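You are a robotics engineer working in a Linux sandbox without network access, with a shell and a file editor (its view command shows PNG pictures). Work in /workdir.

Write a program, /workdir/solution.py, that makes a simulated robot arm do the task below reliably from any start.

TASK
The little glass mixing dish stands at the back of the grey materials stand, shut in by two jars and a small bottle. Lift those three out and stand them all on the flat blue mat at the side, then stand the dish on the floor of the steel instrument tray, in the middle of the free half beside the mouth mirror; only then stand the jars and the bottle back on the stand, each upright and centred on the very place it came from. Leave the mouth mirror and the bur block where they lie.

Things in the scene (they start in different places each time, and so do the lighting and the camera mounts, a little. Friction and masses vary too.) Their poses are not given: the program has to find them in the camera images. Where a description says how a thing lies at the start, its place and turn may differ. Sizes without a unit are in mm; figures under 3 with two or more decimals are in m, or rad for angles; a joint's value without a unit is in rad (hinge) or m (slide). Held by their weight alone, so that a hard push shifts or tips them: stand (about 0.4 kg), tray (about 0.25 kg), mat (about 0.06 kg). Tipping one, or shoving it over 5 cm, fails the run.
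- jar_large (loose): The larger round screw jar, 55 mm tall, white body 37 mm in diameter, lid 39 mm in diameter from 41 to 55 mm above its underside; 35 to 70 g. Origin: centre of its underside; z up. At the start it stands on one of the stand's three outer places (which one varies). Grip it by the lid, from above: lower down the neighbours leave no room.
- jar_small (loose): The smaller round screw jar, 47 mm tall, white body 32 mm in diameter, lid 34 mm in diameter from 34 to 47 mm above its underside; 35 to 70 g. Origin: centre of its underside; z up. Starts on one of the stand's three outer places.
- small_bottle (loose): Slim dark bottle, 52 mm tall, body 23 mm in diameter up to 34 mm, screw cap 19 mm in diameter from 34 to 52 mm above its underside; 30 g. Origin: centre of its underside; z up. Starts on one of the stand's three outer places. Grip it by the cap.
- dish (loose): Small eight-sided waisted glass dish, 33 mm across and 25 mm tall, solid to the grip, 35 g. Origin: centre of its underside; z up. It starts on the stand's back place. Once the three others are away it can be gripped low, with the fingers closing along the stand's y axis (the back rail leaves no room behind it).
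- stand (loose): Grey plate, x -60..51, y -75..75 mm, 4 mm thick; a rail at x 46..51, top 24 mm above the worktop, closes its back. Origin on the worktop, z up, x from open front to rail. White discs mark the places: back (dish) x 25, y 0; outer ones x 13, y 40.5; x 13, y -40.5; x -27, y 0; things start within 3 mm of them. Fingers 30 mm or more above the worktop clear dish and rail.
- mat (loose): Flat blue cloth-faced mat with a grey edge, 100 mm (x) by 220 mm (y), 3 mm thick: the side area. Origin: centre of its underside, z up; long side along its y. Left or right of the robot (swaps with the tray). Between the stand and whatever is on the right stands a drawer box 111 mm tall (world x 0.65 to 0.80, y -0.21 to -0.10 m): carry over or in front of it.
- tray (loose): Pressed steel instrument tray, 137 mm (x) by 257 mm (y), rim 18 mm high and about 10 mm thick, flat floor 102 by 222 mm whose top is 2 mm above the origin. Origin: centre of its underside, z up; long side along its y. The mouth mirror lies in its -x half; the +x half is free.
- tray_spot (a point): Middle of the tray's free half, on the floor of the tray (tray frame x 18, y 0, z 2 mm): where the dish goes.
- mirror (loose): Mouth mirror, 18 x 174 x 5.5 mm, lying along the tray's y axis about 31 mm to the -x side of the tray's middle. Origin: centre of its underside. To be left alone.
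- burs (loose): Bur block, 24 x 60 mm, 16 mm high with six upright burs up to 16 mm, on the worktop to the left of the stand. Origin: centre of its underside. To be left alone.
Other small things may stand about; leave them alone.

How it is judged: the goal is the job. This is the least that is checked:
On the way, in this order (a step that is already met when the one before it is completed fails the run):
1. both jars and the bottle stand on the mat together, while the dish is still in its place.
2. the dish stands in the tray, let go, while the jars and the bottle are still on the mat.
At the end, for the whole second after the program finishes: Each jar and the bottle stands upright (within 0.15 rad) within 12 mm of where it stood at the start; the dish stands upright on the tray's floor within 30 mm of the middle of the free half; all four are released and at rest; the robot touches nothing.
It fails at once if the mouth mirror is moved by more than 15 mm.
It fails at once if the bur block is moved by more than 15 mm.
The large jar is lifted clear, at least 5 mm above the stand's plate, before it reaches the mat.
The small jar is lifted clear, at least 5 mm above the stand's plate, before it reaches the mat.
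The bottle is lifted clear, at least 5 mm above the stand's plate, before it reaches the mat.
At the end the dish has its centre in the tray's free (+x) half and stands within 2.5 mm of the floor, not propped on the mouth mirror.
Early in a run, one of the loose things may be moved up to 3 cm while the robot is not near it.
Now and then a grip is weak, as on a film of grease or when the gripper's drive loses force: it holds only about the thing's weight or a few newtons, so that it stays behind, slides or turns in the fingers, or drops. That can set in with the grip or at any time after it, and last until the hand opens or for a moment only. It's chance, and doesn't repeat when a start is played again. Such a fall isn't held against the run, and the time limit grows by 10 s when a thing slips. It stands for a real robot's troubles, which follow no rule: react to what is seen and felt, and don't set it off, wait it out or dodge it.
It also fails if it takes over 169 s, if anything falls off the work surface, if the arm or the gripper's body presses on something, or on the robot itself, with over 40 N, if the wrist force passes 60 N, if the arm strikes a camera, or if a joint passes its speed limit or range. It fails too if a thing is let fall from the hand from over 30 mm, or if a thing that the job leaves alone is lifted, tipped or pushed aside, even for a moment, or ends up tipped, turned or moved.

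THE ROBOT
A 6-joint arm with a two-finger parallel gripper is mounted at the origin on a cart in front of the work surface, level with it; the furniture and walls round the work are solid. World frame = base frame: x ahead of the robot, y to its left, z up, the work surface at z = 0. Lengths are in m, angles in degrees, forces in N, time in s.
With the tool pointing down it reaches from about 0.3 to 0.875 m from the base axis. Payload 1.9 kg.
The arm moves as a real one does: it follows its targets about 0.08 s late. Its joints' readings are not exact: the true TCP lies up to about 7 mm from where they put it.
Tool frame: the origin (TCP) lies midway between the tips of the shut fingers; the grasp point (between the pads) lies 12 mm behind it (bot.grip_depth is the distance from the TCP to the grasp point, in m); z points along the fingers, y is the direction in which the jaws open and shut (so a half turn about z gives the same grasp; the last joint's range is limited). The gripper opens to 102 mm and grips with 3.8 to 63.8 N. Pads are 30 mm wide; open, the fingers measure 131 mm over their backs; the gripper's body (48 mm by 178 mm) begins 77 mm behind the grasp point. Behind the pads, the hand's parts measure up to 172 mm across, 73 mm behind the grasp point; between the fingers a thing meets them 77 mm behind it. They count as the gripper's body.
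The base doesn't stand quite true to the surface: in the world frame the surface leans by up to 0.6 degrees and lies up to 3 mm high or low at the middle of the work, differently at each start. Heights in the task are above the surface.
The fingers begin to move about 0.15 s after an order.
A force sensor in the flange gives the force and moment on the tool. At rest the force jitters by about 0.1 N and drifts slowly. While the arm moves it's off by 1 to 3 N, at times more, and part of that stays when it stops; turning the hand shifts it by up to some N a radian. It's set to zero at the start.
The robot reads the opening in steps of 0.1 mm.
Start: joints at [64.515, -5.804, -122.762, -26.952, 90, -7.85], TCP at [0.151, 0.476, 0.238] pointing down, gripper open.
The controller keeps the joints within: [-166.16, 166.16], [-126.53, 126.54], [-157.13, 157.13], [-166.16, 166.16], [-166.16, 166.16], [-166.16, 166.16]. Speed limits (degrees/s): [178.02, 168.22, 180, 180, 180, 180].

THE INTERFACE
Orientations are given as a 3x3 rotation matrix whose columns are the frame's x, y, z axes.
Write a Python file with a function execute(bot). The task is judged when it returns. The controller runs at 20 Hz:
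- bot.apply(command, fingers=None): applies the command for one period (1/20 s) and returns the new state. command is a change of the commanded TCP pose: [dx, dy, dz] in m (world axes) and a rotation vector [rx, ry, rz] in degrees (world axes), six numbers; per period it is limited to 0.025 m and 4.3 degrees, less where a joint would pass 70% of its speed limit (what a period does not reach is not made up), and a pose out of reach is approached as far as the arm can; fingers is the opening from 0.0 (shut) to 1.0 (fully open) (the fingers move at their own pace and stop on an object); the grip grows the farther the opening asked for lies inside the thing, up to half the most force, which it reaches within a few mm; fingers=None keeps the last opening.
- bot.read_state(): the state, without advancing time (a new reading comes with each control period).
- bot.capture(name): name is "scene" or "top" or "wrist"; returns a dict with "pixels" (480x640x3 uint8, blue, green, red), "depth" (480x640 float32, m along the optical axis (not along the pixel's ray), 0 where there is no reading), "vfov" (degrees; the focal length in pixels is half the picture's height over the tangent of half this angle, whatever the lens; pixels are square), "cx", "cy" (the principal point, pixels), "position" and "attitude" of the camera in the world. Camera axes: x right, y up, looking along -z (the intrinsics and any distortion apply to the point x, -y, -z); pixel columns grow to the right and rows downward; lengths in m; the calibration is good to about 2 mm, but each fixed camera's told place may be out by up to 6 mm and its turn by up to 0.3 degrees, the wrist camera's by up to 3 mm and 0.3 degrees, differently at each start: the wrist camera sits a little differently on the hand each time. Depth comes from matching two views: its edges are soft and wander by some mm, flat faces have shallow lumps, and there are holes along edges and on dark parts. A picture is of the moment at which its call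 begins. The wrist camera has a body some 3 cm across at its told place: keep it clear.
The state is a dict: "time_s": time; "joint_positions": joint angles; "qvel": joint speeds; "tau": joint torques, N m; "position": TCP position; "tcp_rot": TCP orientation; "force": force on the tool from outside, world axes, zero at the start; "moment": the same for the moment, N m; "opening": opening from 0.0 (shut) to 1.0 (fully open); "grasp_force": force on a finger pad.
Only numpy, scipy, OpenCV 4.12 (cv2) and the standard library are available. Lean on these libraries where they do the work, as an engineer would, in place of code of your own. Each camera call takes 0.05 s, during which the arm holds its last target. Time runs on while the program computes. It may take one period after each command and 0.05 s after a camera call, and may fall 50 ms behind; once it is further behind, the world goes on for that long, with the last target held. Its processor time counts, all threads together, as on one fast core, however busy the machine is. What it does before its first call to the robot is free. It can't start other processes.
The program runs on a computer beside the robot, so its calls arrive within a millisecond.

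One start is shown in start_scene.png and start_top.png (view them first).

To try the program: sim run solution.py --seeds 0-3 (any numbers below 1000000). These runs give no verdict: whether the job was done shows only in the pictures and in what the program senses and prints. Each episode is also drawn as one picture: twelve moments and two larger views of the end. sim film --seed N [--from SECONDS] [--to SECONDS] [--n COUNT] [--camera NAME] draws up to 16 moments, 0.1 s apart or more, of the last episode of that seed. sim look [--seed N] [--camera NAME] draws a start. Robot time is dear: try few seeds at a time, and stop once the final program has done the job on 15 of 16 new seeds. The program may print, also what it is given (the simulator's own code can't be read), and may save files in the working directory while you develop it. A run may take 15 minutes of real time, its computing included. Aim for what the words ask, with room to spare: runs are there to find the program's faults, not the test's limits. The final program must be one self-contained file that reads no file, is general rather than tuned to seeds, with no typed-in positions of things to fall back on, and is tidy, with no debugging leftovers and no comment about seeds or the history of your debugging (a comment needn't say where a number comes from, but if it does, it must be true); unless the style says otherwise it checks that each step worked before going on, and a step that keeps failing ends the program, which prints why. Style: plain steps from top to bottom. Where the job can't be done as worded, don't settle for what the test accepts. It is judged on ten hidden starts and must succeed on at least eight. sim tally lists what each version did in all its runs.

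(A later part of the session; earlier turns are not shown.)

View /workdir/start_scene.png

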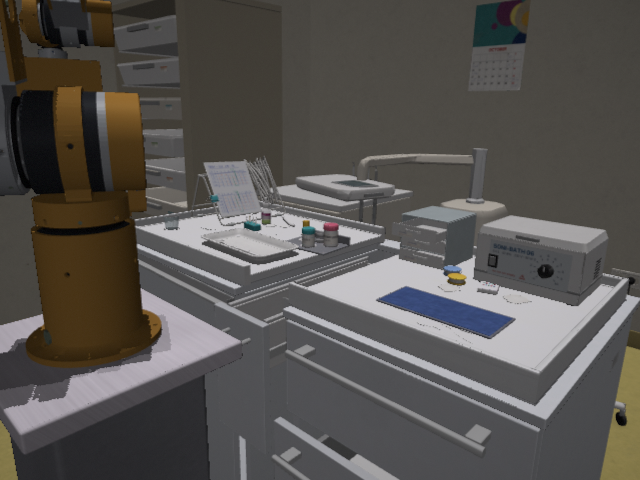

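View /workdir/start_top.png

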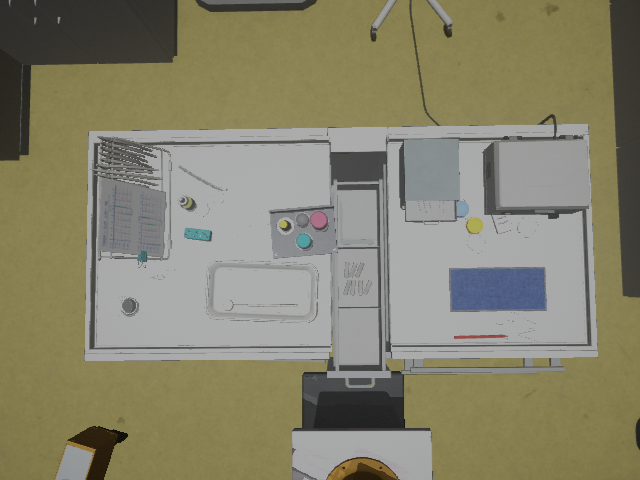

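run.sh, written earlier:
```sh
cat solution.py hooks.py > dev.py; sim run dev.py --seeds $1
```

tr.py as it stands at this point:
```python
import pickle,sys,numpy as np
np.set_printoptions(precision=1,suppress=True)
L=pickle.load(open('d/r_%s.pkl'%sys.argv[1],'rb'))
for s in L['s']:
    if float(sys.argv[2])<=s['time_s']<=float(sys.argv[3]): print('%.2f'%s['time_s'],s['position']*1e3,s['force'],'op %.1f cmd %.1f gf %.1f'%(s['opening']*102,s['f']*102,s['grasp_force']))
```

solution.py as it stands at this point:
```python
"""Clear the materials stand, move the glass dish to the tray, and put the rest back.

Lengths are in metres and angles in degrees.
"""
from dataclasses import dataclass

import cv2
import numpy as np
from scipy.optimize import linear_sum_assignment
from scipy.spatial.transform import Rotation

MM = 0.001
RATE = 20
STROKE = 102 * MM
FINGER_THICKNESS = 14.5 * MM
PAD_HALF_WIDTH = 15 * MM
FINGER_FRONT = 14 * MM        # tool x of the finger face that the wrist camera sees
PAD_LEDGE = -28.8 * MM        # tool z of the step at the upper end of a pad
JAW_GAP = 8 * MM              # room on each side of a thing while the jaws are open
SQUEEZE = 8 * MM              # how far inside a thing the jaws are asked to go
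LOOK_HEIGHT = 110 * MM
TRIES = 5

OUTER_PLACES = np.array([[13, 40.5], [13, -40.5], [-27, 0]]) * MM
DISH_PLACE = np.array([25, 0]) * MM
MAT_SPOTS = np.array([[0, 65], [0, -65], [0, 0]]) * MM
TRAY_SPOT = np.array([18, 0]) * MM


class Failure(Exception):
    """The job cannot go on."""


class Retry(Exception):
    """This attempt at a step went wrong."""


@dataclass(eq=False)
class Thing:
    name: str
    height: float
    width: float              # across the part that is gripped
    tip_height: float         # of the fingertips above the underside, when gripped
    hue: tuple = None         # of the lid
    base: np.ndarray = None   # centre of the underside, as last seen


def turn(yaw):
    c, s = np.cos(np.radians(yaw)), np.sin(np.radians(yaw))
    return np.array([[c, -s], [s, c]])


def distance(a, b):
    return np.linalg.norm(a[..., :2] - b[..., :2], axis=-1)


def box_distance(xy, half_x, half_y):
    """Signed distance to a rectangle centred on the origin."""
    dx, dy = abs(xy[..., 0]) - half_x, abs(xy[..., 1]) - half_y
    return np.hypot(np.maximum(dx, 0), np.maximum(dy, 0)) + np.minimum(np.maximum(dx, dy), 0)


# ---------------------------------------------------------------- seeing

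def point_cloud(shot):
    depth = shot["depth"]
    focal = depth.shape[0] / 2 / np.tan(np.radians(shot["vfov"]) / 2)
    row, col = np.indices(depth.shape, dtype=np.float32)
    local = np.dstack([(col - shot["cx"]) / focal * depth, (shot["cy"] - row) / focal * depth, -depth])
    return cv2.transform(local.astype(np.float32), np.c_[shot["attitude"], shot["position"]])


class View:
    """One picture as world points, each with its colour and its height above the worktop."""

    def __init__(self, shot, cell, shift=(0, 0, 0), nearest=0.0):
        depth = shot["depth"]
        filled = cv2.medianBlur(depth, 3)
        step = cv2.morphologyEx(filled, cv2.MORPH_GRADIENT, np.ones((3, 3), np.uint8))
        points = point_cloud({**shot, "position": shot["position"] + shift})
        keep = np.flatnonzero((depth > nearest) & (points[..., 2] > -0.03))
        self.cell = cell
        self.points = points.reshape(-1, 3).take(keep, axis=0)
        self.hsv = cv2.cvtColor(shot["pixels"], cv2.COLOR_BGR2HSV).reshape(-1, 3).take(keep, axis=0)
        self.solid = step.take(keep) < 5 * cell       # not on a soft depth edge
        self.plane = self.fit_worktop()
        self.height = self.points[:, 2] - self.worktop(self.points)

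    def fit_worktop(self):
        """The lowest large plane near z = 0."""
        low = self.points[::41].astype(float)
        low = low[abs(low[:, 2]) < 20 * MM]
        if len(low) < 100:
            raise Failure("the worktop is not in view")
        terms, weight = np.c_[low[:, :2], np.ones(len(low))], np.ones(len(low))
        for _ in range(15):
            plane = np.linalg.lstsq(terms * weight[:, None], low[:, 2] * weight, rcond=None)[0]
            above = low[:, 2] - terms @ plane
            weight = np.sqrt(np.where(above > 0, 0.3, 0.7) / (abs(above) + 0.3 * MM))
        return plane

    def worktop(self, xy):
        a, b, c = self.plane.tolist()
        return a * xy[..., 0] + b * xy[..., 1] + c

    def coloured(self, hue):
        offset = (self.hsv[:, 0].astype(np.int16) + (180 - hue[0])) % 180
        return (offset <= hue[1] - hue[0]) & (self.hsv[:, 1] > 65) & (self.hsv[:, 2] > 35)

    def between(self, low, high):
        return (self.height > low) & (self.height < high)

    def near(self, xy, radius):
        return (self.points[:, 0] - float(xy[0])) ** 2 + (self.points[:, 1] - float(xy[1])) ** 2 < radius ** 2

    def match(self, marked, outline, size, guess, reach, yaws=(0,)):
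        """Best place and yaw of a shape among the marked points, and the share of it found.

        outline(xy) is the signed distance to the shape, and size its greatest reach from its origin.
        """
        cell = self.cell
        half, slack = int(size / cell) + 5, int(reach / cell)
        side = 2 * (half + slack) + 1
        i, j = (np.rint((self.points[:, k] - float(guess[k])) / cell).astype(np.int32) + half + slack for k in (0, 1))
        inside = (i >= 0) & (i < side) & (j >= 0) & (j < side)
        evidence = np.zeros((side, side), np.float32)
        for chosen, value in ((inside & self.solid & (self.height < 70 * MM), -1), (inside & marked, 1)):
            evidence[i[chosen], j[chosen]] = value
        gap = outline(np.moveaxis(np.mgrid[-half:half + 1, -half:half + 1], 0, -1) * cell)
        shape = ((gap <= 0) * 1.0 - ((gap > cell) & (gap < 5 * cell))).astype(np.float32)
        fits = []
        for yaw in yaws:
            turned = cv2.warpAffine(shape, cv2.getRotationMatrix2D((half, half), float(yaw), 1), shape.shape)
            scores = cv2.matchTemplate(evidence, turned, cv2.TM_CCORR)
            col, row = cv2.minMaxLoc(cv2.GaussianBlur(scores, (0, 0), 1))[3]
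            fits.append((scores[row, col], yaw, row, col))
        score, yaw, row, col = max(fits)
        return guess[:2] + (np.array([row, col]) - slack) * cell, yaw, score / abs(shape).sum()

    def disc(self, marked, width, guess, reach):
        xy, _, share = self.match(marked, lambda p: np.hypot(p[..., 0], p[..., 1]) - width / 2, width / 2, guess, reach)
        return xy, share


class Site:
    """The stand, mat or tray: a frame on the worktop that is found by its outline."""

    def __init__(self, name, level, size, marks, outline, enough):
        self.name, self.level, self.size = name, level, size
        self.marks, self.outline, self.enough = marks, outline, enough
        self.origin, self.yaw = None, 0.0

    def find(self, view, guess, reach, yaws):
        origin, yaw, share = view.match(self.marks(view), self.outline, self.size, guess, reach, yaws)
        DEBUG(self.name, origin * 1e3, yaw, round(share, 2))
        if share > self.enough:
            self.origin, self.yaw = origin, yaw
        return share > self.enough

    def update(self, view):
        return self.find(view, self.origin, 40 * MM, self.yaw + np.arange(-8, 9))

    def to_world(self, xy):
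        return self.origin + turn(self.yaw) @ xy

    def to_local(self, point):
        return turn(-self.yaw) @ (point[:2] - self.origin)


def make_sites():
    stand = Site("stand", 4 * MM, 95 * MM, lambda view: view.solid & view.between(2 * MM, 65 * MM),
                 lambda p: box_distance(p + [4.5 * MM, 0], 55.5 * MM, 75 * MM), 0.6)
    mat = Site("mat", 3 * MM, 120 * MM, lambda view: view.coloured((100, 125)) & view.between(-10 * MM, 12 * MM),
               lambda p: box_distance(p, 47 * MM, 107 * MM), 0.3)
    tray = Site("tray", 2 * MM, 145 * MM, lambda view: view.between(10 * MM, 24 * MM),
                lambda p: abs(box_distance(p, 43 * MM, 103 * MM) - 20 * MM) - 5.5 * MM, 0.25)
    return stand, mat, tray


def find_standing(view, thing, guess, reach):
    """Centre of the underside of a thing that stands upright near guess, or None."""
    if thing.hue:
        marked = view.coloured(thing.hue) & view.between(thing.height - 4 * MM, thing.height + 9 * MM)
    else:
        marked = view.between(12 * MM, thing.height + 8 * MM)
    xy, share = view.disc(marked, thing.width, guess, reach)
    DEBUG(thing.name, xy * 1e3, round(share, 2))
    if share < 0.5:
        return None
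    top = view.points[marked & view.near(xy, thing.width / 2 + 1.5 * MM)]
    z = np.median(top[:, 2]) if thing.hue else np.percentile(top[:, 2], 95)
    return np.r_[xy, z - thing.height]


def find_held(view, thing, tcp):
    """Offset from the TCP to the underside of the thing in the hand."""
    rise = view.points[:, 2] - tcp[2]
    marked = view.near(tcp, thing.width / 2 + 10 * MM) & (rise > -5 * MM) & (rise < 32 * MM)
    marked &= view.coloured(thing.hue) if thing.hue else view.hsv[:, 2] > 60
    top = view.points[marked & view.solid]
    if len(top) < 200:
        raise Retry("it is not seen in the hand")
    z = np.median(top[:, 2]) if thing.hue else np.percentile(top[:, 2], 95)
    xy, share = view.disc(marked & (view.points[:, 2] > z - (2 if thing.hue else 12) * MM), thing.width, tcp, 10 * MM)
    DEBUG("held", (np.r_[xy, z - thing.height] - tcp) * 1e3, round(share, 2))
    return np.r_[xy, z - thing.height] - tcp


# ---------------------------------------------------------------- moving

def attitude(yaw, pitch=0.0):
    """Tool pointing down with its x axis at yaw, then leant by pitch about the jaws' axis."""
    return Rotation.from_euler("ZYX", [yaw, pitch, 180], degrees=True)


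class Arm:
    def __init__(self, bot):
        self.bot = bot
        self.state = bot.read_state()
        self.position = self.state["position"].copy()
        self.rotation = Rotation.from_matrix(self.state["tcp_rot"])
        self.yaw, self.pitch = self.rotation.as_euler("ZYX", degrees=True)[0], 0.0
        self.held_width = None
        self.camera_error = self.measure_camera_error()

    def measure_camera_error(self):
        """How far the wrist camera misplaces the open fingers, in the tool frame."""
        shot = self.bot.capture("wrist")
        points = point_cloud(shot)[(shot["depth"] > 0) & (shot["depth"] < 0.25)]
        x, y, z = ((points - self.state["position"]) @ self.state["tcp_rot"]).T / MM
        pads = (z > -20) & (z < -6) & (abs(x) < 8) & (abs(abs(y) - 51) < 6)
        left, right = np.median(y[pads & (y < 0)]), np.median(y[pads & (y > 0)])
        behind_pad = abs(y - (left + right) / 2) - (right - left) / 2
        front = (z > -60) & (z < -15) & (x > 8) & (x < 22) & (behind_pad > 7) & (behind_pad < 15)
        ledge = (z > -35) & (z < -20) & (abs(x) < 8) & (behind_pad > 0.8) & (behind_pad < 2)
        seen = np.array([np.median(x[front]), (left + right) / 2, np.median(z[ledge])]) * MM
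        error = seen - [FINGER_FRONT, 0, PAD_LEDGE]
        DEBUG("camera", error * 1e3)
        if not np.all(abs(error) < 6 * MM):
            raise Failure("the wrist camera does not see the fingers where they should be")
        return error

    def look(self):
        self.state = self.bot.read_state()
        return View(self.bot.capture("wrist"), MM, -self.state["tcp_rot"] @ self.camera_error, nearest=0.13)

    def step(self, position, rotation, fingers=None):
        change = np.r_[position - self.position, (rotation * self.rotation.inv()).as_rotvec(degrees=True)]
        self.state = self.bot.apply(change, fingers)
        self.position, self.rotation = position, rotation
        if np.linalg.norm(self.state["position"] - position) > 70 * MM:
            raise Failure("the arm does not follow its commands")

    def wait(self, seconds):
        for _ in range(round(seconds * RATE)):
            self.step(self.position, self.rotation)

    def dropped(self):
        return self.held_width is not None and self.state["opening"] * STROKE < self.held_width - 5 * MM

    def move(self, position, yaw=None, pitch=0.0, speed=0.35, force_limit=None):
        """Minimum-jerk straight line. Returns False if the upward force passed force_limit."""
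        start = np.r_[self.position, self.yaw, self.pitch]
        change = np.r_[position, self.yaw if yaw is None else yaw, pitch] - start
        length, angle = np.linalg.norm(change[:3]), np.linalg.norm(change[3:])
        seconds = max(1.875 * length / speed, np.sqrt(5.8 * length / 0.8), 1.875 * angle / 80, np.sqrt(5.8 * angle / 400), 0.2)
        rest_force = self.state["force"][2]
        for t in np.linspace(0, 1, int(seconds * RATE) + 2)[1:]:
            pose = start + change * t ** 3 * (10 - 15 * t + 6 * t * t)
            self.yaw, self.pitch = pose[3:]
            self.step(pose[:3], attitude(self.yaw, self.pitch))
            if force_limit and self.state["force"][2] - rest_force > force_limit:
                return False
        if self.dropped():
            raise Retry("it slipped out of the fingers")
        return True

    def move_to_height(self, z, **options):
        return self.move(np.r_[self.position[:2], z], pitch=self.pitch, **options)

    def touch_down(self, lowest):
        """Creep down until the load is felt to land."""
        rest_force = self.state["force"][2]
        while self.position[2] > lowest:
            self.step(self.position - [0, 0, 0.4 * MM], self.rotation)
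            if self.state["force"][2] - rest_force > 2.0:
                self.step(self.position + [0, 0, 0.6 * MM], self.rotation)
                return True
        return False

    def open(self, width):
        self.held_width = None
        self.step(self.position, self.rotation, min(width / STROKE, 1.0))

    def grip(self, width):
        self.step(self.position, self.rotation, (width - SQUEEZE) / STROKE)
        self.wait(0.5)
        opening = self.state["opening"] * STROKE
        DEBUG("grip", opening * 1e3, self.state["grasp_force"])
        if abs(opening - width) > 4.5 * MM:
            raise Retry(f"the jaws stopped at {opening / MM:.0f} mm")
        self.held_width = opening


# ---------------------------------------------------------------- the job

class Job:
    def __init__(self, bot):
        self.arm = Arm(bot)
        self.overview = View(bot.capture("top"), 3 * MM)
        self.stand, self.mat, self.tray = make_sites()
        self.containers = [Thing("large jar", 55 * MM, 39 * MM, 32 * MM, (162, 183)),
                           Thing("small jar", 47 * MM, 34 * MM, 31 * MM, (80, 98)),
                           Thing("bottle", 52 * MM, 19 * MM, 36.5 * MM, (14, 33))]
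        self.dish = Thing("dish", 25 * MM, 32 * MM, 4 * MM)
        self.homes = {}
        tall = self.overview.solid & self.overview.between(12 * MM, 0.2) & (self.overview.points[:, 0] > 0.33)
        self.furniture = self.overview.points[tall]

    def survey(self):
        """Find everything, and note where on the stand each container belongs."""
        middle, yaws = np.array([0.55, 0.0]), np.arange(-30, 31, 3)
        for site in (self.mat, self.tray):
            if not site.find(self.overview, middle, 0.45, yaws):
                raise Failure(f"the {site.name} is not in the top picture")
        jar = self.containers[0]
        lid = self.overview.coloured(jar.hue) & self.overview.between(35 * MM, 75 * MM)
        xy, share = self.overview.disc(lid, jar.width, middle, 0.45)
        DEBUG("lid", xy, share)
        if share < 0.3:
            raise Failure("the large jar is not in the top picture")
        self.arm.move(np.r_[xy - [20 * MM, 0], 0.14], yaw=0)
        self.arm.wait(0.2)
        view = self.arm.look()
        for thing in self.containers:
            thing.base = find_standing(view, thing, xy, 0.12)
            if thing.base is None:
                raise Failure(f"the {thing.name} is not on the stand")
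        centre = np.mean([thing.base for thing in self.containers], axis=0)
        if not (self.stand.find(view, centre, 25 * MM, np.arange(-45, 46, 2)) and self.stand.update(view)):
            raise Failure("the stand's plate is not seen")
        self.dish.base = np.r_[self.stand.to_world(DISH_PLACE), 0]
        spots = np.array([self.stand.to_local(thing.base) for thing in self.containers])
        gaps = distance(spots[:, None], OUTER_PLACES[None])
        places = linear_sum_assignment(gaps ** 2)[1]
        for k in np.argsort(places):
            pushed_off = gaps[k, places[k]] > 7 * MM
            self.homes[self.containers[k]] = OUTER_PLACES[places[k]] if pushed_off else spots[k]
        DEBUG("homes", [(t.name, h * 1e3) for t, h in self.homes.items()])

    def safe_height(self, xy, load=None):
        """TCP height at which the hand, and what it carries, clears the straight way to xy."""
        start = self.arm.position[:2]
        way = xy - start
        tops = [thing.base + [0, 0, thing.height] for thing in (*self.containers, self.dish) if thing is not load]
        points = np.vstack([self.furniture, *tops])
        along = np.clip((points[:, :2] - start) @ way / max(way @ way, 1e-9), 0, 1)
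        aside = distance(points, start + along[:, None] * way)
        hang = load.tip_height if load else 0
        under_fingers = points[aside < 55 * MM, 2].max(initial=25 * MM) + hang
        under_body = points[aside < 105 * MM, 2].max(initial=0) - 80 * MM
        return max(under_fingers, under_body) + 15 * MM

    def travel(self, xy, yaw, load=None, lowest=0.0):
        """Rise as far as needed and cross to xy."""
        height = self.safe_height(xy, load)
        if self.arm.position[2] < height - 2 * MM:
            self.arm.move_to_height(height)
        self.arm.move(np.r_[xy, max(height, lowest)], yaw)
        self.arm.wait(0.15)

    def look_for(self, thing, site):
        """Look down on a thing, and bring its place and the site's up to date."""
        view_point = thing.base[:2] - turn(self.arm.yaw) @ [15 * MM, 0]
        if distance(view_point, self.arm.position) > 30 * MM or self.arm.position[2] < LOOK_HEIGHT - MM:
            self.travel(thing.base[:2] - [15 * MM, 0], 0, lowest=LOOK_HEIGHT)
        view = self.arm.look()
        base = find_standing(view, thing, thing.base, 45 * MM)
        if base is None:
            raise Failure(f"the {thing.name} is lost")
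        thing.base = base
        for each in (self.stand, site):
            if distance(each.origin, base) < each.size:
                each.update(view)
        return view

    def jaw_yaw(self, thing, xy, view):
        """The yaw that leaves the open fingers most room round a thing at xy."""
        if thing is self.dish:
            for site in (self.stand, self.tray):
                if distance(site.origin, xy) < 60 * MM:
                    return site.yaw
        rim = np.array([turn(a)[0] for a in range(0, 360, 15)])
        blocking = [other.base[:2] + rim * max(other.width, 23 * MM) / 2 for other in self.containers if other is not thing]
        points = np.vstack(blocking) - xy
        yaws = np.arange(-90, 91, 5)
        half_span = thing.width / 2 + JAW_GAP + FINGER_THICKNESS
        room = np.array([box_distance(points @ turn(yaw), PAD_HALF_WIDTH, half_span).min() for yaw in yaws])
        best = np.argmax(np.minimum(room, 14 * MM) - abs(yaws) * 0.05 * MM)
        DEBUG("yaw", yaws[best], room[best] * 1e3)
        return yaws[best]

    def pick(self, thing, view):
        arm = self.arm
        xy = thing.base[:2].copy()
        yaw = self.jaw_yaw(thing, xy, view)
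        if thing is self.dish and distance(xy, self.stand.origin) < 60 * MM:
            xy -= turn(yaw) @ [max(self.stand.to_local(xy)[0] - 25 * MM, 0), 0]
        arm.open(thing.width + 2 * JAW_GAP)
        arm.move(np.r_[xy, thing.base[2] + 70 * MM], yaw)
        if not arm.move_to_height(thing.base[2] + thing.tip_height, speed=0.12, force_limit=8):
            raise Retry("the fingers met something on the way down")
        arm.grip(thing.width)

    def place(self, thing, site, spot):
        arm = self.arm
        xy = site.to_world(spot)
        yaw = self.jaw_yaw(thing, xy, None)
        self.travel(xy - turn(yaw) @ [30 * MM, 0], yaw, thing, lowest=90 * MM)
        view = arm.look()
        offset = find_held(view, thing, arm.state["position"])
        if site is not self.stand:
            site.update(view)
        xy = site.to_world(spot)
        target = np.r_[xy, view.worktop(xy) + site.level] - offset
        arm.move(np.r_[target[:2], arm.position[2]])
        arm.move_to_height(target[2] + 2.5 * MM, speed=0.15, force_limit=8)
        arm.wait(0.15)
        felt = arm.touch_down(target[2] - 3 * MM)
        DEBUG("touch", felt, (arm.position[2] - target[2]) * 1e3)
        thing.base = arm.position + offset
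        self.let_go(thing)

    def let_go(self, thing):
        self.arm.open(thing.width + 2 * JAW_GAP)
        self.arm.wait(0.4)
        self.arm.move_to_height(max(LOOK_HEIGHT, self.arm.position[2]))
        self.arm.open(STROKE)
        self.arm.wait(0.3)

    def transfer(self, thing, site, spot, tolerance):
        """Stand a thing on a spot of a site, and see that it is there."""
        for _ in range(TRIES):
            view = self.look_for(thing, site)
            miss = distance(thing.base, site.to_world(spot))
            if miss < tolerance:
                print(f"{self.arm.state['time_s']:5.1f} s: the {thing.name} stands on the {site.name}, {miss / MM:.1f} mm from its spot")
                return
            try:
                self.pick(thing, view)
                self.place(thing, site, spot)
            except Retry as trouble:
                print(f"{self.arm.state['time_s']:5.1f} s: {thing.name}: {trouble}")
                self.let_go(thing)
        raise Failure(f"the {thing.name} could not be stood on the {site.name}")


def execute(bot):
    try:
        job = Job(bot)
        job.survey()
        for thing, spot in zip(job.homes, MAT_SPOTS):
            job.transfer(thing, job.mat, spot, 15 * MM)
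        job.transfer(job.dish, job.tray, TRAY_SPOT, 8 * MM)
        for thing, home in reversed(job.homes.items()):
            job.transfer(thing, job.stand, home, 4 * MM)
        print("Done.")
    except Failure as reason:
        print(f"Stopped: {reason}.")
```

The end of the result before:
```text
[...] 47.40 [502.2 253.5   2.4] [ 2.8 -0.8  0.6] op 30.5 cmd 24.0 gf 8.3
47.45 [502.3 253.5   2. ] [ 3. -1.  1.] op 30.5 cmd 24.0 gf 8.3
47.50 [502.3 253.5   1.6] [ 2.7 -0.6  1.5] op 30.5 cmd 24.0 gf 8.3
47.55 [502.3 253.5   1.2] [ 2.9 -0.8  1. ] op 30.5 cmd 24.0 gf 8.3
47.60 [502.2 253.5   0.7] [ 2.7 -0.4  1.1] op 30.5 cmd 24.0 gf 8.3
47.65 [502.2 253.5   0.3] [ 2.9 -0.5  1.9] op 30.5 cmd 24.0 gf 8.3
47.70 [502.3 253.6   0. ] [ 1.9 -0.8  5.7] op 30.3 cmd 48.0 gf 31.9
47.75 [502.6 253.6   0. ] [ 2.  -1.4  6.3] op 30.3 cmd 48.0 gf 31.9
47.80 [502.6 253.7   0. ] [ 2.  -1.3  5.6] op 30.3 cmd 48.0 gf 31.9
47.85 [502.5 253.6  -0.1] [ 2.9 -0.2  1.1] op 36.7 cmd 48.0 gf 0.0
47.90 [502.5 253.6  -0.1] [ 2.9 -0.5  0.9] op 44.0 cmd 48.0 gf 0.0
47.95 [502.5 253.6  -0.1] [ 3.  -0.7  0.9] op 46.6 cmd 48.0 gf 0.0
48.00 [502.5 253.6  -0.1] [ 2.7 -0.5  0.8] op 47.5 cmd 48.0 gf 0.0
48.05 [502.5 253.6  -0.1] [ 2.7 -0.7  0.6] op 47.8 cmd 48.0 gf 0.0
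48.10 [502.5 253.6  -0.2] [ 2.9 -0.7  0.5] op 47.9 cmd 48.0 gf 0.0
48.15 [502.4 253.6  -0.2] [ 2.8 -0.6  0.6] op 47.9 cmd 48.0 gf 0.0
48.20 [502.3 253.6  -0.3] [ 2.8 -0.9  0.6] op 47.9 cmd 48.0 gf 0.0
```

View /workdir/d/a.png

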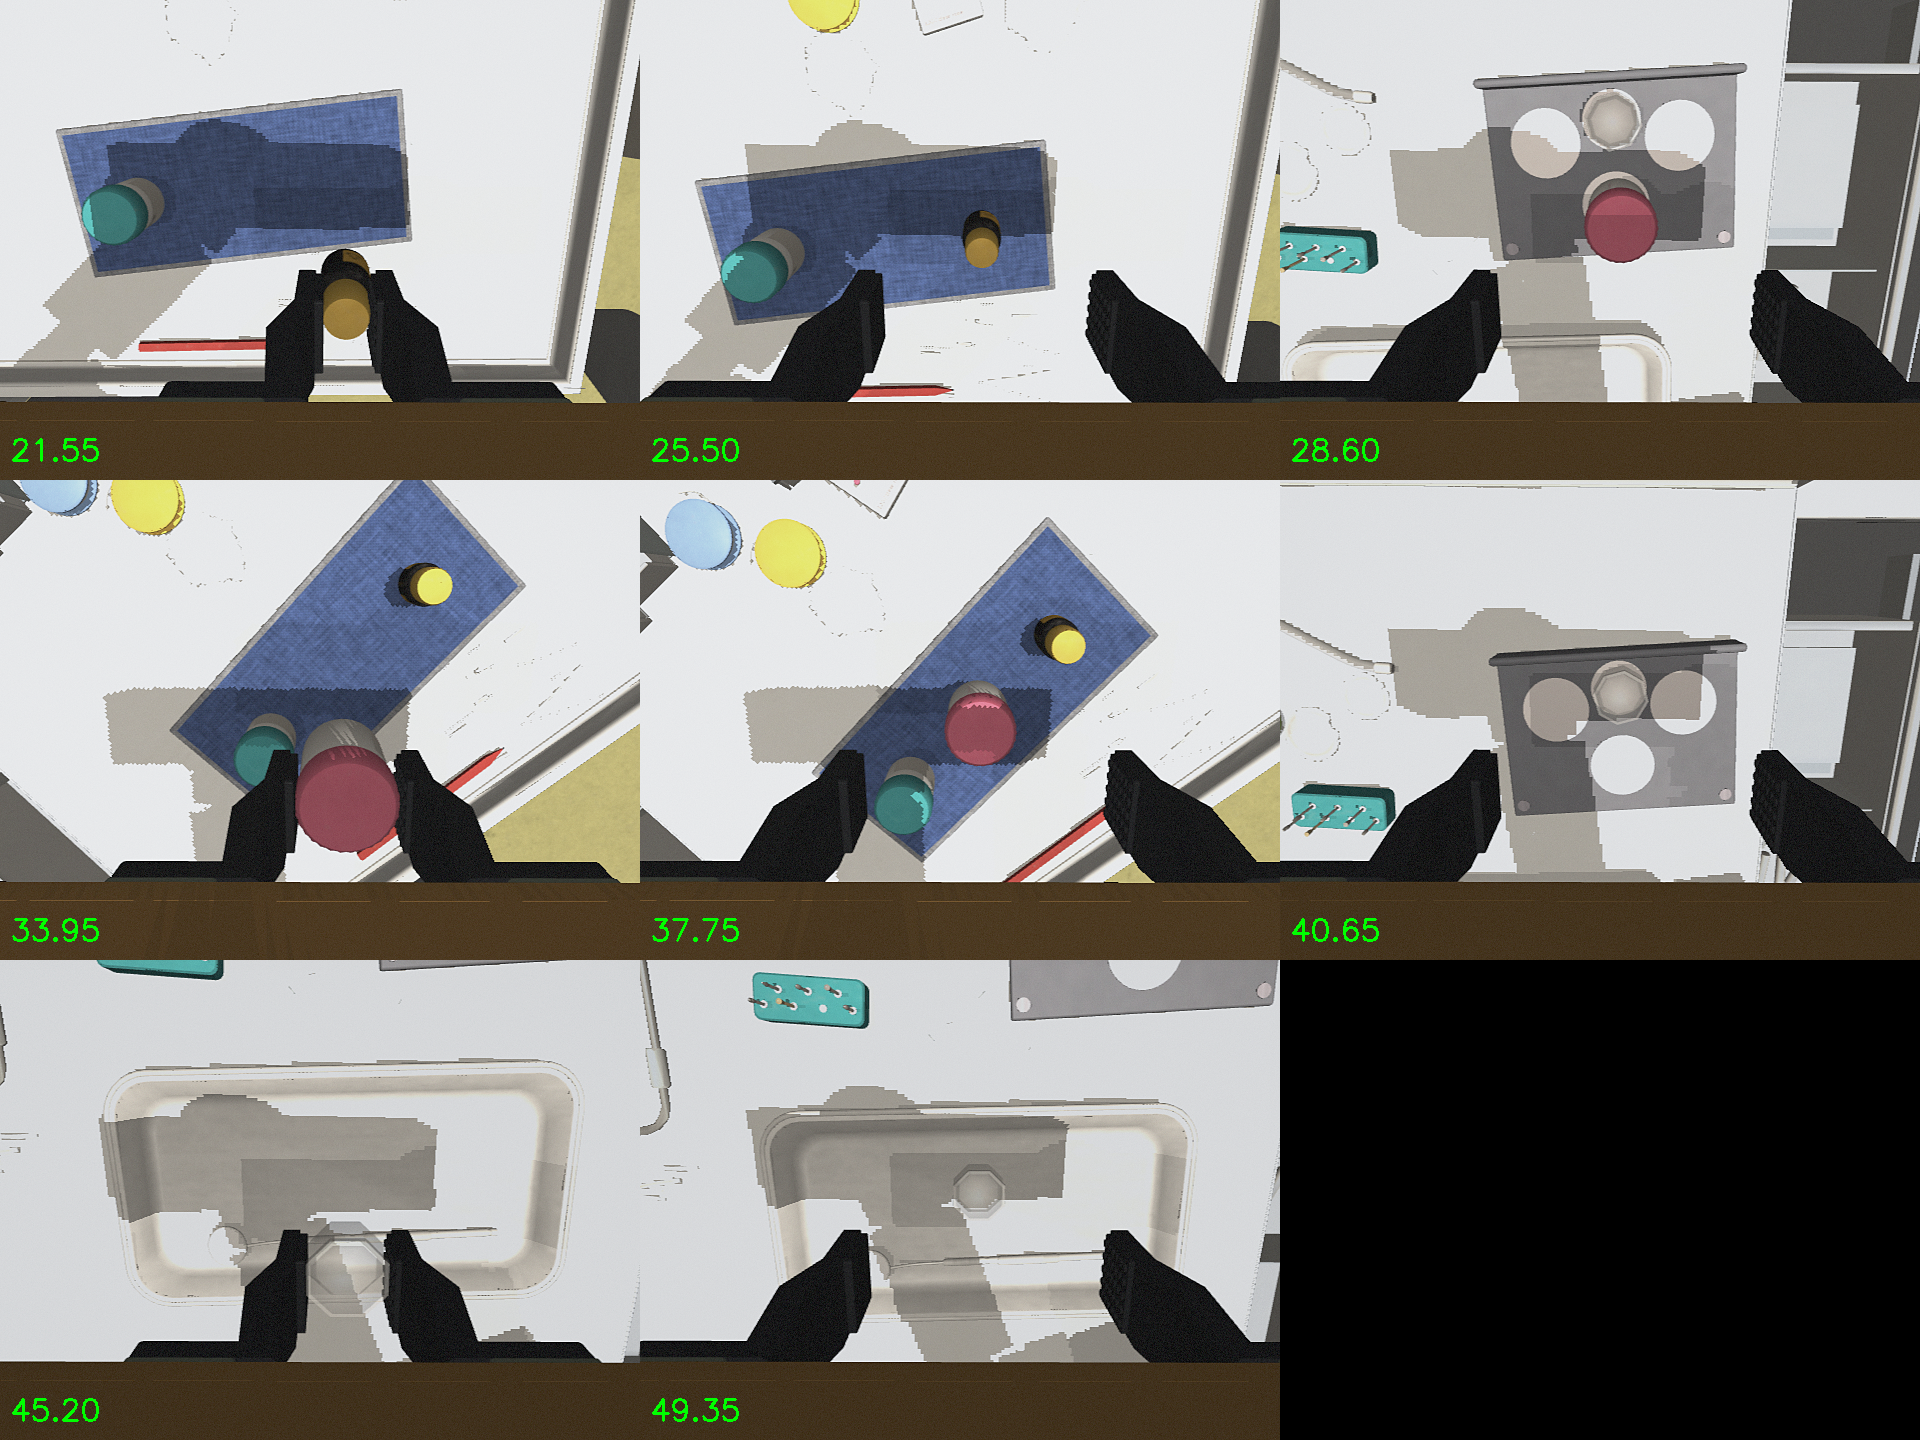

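```bash
cd /workdir; python3 tr.py 9110 42.4 45 | awk 'NR%2'; python3 tr.py 9110 6 88 | awk 'NR%12==0' | grep -v "gf 0.0"
```

```text
42.40 [689.  166.7   2.7] [ 2.2 -1.7  0.2] op 47.9 cmd 48.0 gf 0.0
42.50 [689.4 166.8   3.1] [ 2.1 -1.4  0.2] op 47.9 cmd 24.0 gf 0.0
42.60 [689.4 166.8   3.1] [ 1.8 -1.4  0.2] op 41.5 cmd 24.0 gf 0.0
42.70 [689.5 166.7   3.2] [ 1.8 -1.2  0.1] op 31.2 cmd 24.0 gf 31.9
42.80 [689.5 166.8   3.2] [ 1.9 -1.6 -0.1] op 31.2 cmd 24.0 gf 31.9
42.90 [689.5 166.7   3.2] [ 1.8 -1.3 -0.2] op 31.2 cmd 24.0 gf 31.9
43.00 [689.5 166.8   3.2] [ 1.9 -1.2 -0.1] op 31.2 cmd 24.0 gf 31.9
43.10 [689.7 166.8   4. ] [ 2.  -1.3 -0.5] op 31.2 cmd 24.0 gf 31.9
43.20 [689.3 166.7   8.3] [ 2.9 -0.9 -1.8] op 31.2 cmd 24.0 gf 31.9
43.30 [689.  166.7  20.1] [ 3.  -1.1 -1.5] op 31.2 cmd 24.0 gf 31.9
43.40 [689.7 166.8  38.6] [ 2.2 -0.8 -0.8] op 31.2 cmd 24.0 gf 31.9
43.50 [690.5 166.9  58.2] [ 2.9 -0.6  0. ] op 31.2 cmd 24.0 gf 31.9
43.60 [690.5 166.9  73.7] [ 2.4 -2.3  0. ] op 31.2 cmd 24.0 gf 31.9
43.70 [690.6 166.9  82. ] [ 2.8 -1.7  0.6] op 31.2 cmd 24.0 gf 31.9
43.80 [689.9 166.8  82.4] [ 2.3 -1.3 -0.5] op 31.2 cmd 24.0 gf 31.9
43.90 [689.1 166.7  81. ] [ 2.8 -1.   0.4] op 31.2 cmd 24.0 gf 31.9
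44.00 [684.5 167.2  78.8] [ 3.8 -2.  -0.7] op 31.2 cmd 24.0 gf 31.9
44.10 [674.  171.2  78.7] [ 4.2 -1.8 -0.6] op 31.2 cmd 24.0 gf 31.9
44.20 [656.9 178.5  80. ] [ 3.6 -2.7  0.6] op 31.2 cmd 24.0 gf 31.9
44.30 [633.3 188.5  81.4] [ 3.4 -2.4  0.3] op 31.2 cmd 24.0 gf 31.9
44.40 [605.1 200.5  83.1] [ 2.8 -1.6 -1.1] op 31.2 cmd 24.0 gf 31.9
44.50 [574.8 213.5  84.9] [ 2.7 -0.7 -0.8] op 30.5 cmd 24.0 gf 11.1
44.60 [545.3 226.1  86.6] [ 2.5 -1.4  0.4] op 30.5 cmd 24.0 gf 8.3
44.70 [519.2 237.3  88.1] [ 3.9 -0.2  0.4] op 30.5 cmd 24.0 gf 8.3
44.80 [498.8 246.1  89.2] [ 2.8 -1.1 -0.5] op 30.5 cmd 24.0 gf 8.3
44.90 [485.4 251.9  89.9] [ 2.2 -1.3 -0.3] op 30.5 cmd 24.0 gf 8.3
45.00 [479.3 254.7  90.2] [ 1.9 -1.1 -0.6] op 30.5 cmd 24.0 gf 8.3
6.55 [676.6 206.   36.1] [ 2.  -1.1 -2. ] op 33.4 cmd 26.0 gf 31.9
7.15 [677.5 206.1 109.1] [ 2.1 -1.1 -0.9] op 33.4 cmd 26.0 gf 31.9
7.75 [657.3 165.8 107.6] [ 2.8  0.2 -0.8] op 33.4 cmd 26.0 gf 31.9
8.35 [584.   14.1 108.2] [ 3.8 -0.3 -0.6] op 33.4 cmd 26.0 gf 31.9
8.95 [ 499.7 -160.5  108.5] [ 2.6 -0.4 -0.5] op 33.4 cmd 26.0 gf 31.9
9.55 [ 463.1 -235.8  108.1] [ 2.8 -1.2 -0.7] op 33.4 cmd 26.0 gf 31.9
10.20 [ 460.4 -228.5  107.4] [ 2.8 -0.8 -0.3] op 33.4 cmd 26.0 gf 31.9
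10.80 [ 460.6 -224.2   72.2] [ 3.3 -0.7  0.3] op 33.4 cmd 26.0 gf 31.9
11.40 [ 460.2 -224.2   29.8] [ 2.9 -0.5 -1. ] op 33.4 cmd 26.0 gf 31.9
12.00 [ 460.8 -224.8   26.9] [ 2.3 -0.9  1.7] op 33.4 cmd 50.0 gf 31.9
17.50 [683.2 128.1  35.6] [ 2.8 -1.5 -0.7] op 18.0 cmd 11.0 gf 31.8
18.10 [682.4 128.   63.1] [ 3.5 -1.  -1. ] op 18.0 cmd 11.0 gf 31.8
18.70 [682.9 127.9 120.9] [ 3.2 -1.1 -0. ] op 18.0 cmd 11.0 gf 31.8
19.30 [657.9  77.4 121.2] [ 4.2 -1.2  0. ] op 18.0 cmd 11.0 gf 31.8
19.90 [582.7 -75.4 121.8] [ 4.3 -0.4 -0.2] op 18.0 cmd 11.0 gf 31.8
20.50 [ 495.4 -252.1  121.9] [ 3.5 -1.1 -0.2] op 18.0 cmd 11.0 gf 31.8
21.10 [ 449.4 -345.6  121.7] [ 3.2 -0.9  0.6] op 18.0 cmd 11.0 gf 31.8
21.75 [ 446.8 -353.7  121.5] [ 2.6 -0.9 -0. ] op 18.0 cmd 11.0 gf 31.8
22.35 [ 477.8 -352.5  119.8] [ 3.  -0.9  1. ] op 18.0 cmd 11.0 gf 31.8
22.95 [ 476.  -351.7   45.3] [ 2.7 -0.5 -0.4] op 18.0 cmd 11.0 gf 31.8
23.55 [ 477.2 -352.8   34.1] [ 2.2 -1.1 -0.1] op 18.0 cmd 11.0 gf 31.8
30.25 [639.2 162.1  31.7] [ 3.2 -1.3 -0.8] op 38.4 cmd 31.0 gf 31.9
30.85 [638.9 162.   56.8] [ 3.3 -1.5 -0.9] op 38.4 cmd 31.0 gf 31.9
31.45 [638.9 161.8 108.6] [ 3.2 -1.2 -0.5] op 38.4 cmd 31.0 gf 31.9
32.05 [611.   99.6 108.8] [ 2.8 -0.9 -0.3] op 38.4 cmd 31.0 gf 31.9
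32.65 [535.2 -70.5 109.4] [ 3.7 -1.5 -0.7] op 38.4 cmd 31.0 gf 31.9
33.25 [ 464.6 -227.7  109.4] [ 3.6 -1.9  0.5] op 38.4 cmd 31.0 gf 31.9
33.85 [ 447.2 -268.2  109. ] [ 4.2 -2.5 -0.2] op 38.4 cmd 31.0 gf 31.9
34.50 [ 469.5 -288.5  107.7] [ 3.7 -2.7 -0.4] op 38.4 cmd 31.0 gf 31.9
35.10 [ 469.9 -288.9   65.1] [ 3.  -2.2 -1.1] op 38.4 cmd 31.0 gf 31.9
35.70 [ 470.1 -289.    30.3] [ 3.  -2.6 -0.1] op 38.4 cmd 31.0 gf 31.9
36.30 [ 470.7 -289.4   27.3] [ 3.3 -1.6  3.5] op 38.4 cmd 55.0 gf 31.9
43.00 [689.5 166.8   3.2] [ 1.9 -1.2 -0.1] op 31.2 cmd 24.0 gf 31.9
43.60 [690.5 166.9  73.7] [ 2.4 -2.3  0. ] op 31.2 cmd 24.0 gf 31.9
44.20 [656.9 178.5  80. ] [ 3.6 -2.7  0.6] op 31.2 cmd 24.0 gf 31.9
44.80 [498.8 246.1  89.2] [ 2.8 -1.1 -0.5] op 30.5 cmd 24.0 gf 8.3
45.45 [481.3 255.1  90.3] [ 1.9 -1.3 -1.1] op 30.5 cmd 24.0 gf 8.3
46.05 [503.4 253.4  83. ] [ 1.8 -1.3  0.6] op 30.5 cmd 24.0 gf 8.3
46.65 [500.  252.5   7.4] [ 2.1 -1.9 -0.8] op 30.5 cmd 24.0 gf 8.3
47.25 [502.4 253.6   4.1] [ 2.3 -0.7 -0.4] op 30.5 cmd 24.0 gf 8.3
54.55 [ 470.4 -289.    27.7] [ 2.4 -2.4  0.4] op 38.4 cmd 31.0 gf 31.9
55.15 [ 470.  -288.8   63.5] [ 3.1 -3.2 -1.1] op 38.4 cmd 31.0 gf 31.9
55.75 [ 470.5 -287.7  108.2] [ 2.5 -3.1 -0.4] op 38.4 cmd 31.0 gf 31.9
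56.35 [ 493.6 -211.7  108.9] [ 2.3 -3.1 -0.2] op 38.4 cmd 31.0 gf 31.9
56.95 [549.3 -28.  109.8] [ 2.8 -0.8 -1.2] op 38.4 cmd 31.0 gf 31.9
57.55 [596.5 128.8 109.1] [ 2.6 -0.9 -0.6] op 38.4 cmd 31.0 gf 31.9
58.15 [608.1 161.7 109.1] [ 2.4 -1.4 -0.8] op 38.4 cmd 31.0 gf 31.9
58.80 [636.9 162.6 107.4] [ 2.4 -1.2 -0.3] op 38.4 cmd 31.0 gf 31.9
59.40 [636.2 162.1  55.7] [ 2.7 -1.8 -0.2] op 38.4 cmd 31.0 gf 31.9
60.00 [637.3 162.2  35.3] [ 2.5 -0.4  0.2] op 38.4 cmd 31.0 gf 31.9
66.70 [ 477.2 -352.8   31.3] [ 3.1 -1.3 -0.4] op 18.0 cmd 11.0 gf 31.8
67.30 [ 476.1 -351.8   47.2] [ 2.7 -1.7 -1.2] op 18.0 cmd 11.0 gf 31.8
67.90 [ 476.8 -352.4  121.9] [ 3.  -0.9 -0.1] op 18.0 cmd 11.0 gf 31.8
68.50 [ 490.7 -314.   121.1] [ 1.8 -1.7 -0.7] op 18.0 cmd 11.0 gf 31.8
69.10 [ 544.4 -164.   121.6] [ 2.1 -1.6 -0.4] op 18.0 cmd 11.0 gf 31.8
69.70 [611.7  23.  122. ] [ 2.1 -0.4  1.2] op 18.0 cmd 11.0 gf 31.8
70.30 [648.9 124.8 121.3] [ 3.4 -1.3  0.9] op 18.0 cmd 11.0 gf 31.8
70.95 [653.6 133.  121.6] [ 1.9 -2.2 -0.7] op 18.0 cmd 11.0 gf 31.8
71.55 [681.7 128.4 119.8] [ 3.  -2.   0.4] op 18.0 cmd 11.0 gf 31.8
72.15 [680.  128.2  45.4] [ 3.  -1.7 -0. ] op 18.0 cmd 11.0 gf 31.8
72.75 [681.4 128.1  37.8] [ 2.8 -1.8  0.4] op 18.0 cmd 11.0 gf 31.8
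78.85 [ 461.7 -224.6   27.6] [ 2.5 -1.3 -0.4] op 33.2 cmd 26.0 gf 31.9
79.45 [ 460.6 -224.    71.7] [ 2.6 -1.3 -1.2] op 33.2 cmd 26.0 gf 31.9
80.05 [ 462.  -221.5  106.7] [ 2.6 -1.3 -0.1] op 33.2 cmd 26.0 gf 31.9
80.65 [ 499.6 -136.8  108.3] [ 1.8 -2.8  1. ] op 33.2 cmd 26.0 gf 31.9
81.25 [578.6  42.8 108.1] [ 3.3 -1.3 -0.3] op 33.2 cmd 26.0 gf 31.9
81.85 [637.5 177.2 107.4] [ 2.4 -0.7 -1. ] op 33.2 cmd 26.0 gf 31.9
82.50 [647.9 195.6 108.2] [ 2.2 -1.5  0.1] op 33.2 cmd 26.0 gf 31.9
83.10 [676.1 205.  106.8] [ 1.4 -0.7  0.4] op 33.2 cmd 26.0 gf 31.9
83.70 [675.  204.8  42.4] [ 2.4 -0.1 -0.5] op 33.2 cmd 26.0 gf 31.9
84.30 [676.5 205.3  33.8] [ 2.1 -0.8 -0.2] op 33.2 cmd 26.0 gf 31.9
```

```bash
cd /workdir; python3 - <<'E'
s=open('solution.py').read()
s=s.replace("from scipy.spatial.transform import Rotation\n","from scipy.spatial.transform import Rotation\nfrom scipy.special import betainc\n")
s=s.replace("pose = start + change * t ** 3 * (10 - 15 * t + 6 * t * t)","pose = start + change * betainc(3, 4.5 if force_limit else 3, t)")
s=s.replace("        rest_force = self.state[\"force\"][2]\n        for t in","        seconds *= 1.3 if force_limit else 1\n        rest_force = self.state[\"force\"][2]\n        for t in")
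open('solution.py','w').write(s)
E
cat > ev.py <<'E'
import pickle,sys,numpy as np
np.set_printoptions(precision=0,suppress=True)
for k in sys.argv[1:]:
    L=pickle.load(open('d/r_%s.pkl'%k,'rb')); S=L['s']; print('==',k)
    prev=None
    for i,s in enumerate(S):
        held=all(S[j]['f']==s['f'] for j in range(max(i-9,0),i)) and i>9 and any(abs(s['f']*102-w)<.6 for w in(31,26,11,24))
        if held:
            cur=(round(s['grasp_force']/4),round(s['opening']*102/1.5))
            if prev and cur!=prev or (not prev and s['grasp_force']<29): print('  %.2f'%s['time_s'],s['position']*1e3,'op %.1f gf %.1f'%(s['opening']*102,s['grasp_force']))
            prev=cur
        else: prev=None
E
rm d/r_*; sh run.sh 0-3; python3 ev.py $(ls d/r_*.pkl | sed 's/.*r_//;s/.pkl//')
```

```text
seed 0: ran (76.22 s, 0.37 s of it while the program computed)
  peaks (forces smoothed over 0.04 s; joint_speed as a share of its limit): {'wrist_N': 6.02, 'joint_speed': 0.44}
  printed:
     12.3 s: the large jar stands on the mat, 1.6 mm from its spot
     22.2 s: the bottle stands on the mat, 1.4 mm from its spot
     31.6 s: the small jar stands on the mat, 0.0 mm from its spot
     43.5 s: the dish stands on the tray, 1.0 mm from its spot
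     55.3 s: the small jar stands on the stand, 0.9 mm from its spot
     64.7 s: the bottle stands on the stand, 0.3 mm from its spot
     74.7 s: the large jar stands on the stand, 1.7 mm from its spot
    Done.
    log d/r_2703
seed 1: ran (75.92 s, 0.22 s of it while the program computed)
  peaks (forces smoothed over 0.04 s; joint_speed as a share of its limit): {'wrist_N': 4.9, 'joint_speed': 0.32}
  printed:
     12.6 s: the small jar stands on the mat, 2.0 mm from its spot
     22.4 s: the large jar stands on the mat, 2.1 mm from its spot
     31.7 s: the bottle stands on the mat, 1.0 mm from its spot
     44.2 s: the dish stands on the tray, 1.0 mm from its spot
     55.5 s: the bottle stands on the stand, 1.0 mm from its spot
     64.9 s: the large jar stands on the stand, 1.0 mm from its spot
     74.5 s: the small jar stands on the stand, 1.0 mm from its spot
    Done.
    log d/r_3394
seed 2: ran (78.07 s, 0.22 s of it while the program computed)
  peaks (forces smoothed over 0.04 s; joint_speed as a share of its limit): {'wrist_N': 5.29, 'joint_speed': 0.44}
  printed:
     13.0 s: the small jar stands on the mat, 1.1 mm from its spot
     23.3 s: the bottle stands on the mat, 1.0 mm from its spot
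     32.8 s: the large jar stands on the mat, 0.0 mm from its spot
     44.8 s: the dish stands on the tray, 1.0 mm from its spot
     56.9 s: the large jar stands on the stand, 0.0 mm from its spot
     66.4 s: the bottle stands on the stand, 1.0 mm from its spot
     76.6 s: the small jar stands on the stand, 1.4 mm from its spot
    Done.
    log d/r_6098
seed 3: ran (77.2 s, 0.25 s of it while the program computed)
  peaks (forces smoothed over 0.04 s; joint_speed as a share of its limit): {'wrist_N': 5.55, 'joint_speed': 0.55}
  printed:
     12.8 s: the bottle stands on the mat, 2.0 mm from its spot
     22.9 s: the small jar stands on the mat, 2.2 mm from its spot
     32.5 s: the large jar stands on the mat, 2.0 mm from its spot
     44.1 s: the dish stands on the tray, 1.4 mm from its spot
     55.9 s: the large jar stands on the stand, 1.4 mm from its spot
     65.6 s: the small jar stands on the stand, 1.0 mm from its spot
     75.7 s: the bottle stands on the stand, 1.4 mm from its spot
    Done.
    log d/r_181
seed 0 drawn, picture: /workdir/pics/film_12_0.png
seed 1 drawn, picture: /workdir/pics/film_12_1.png
seed 2 drawn, picture: /workdir/pics/film_12_2.png
seed 3 drawn, picture: /workdir/pics/film_12_3.png
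4 run
== 181
== 2703
== 3394
== 6098
```

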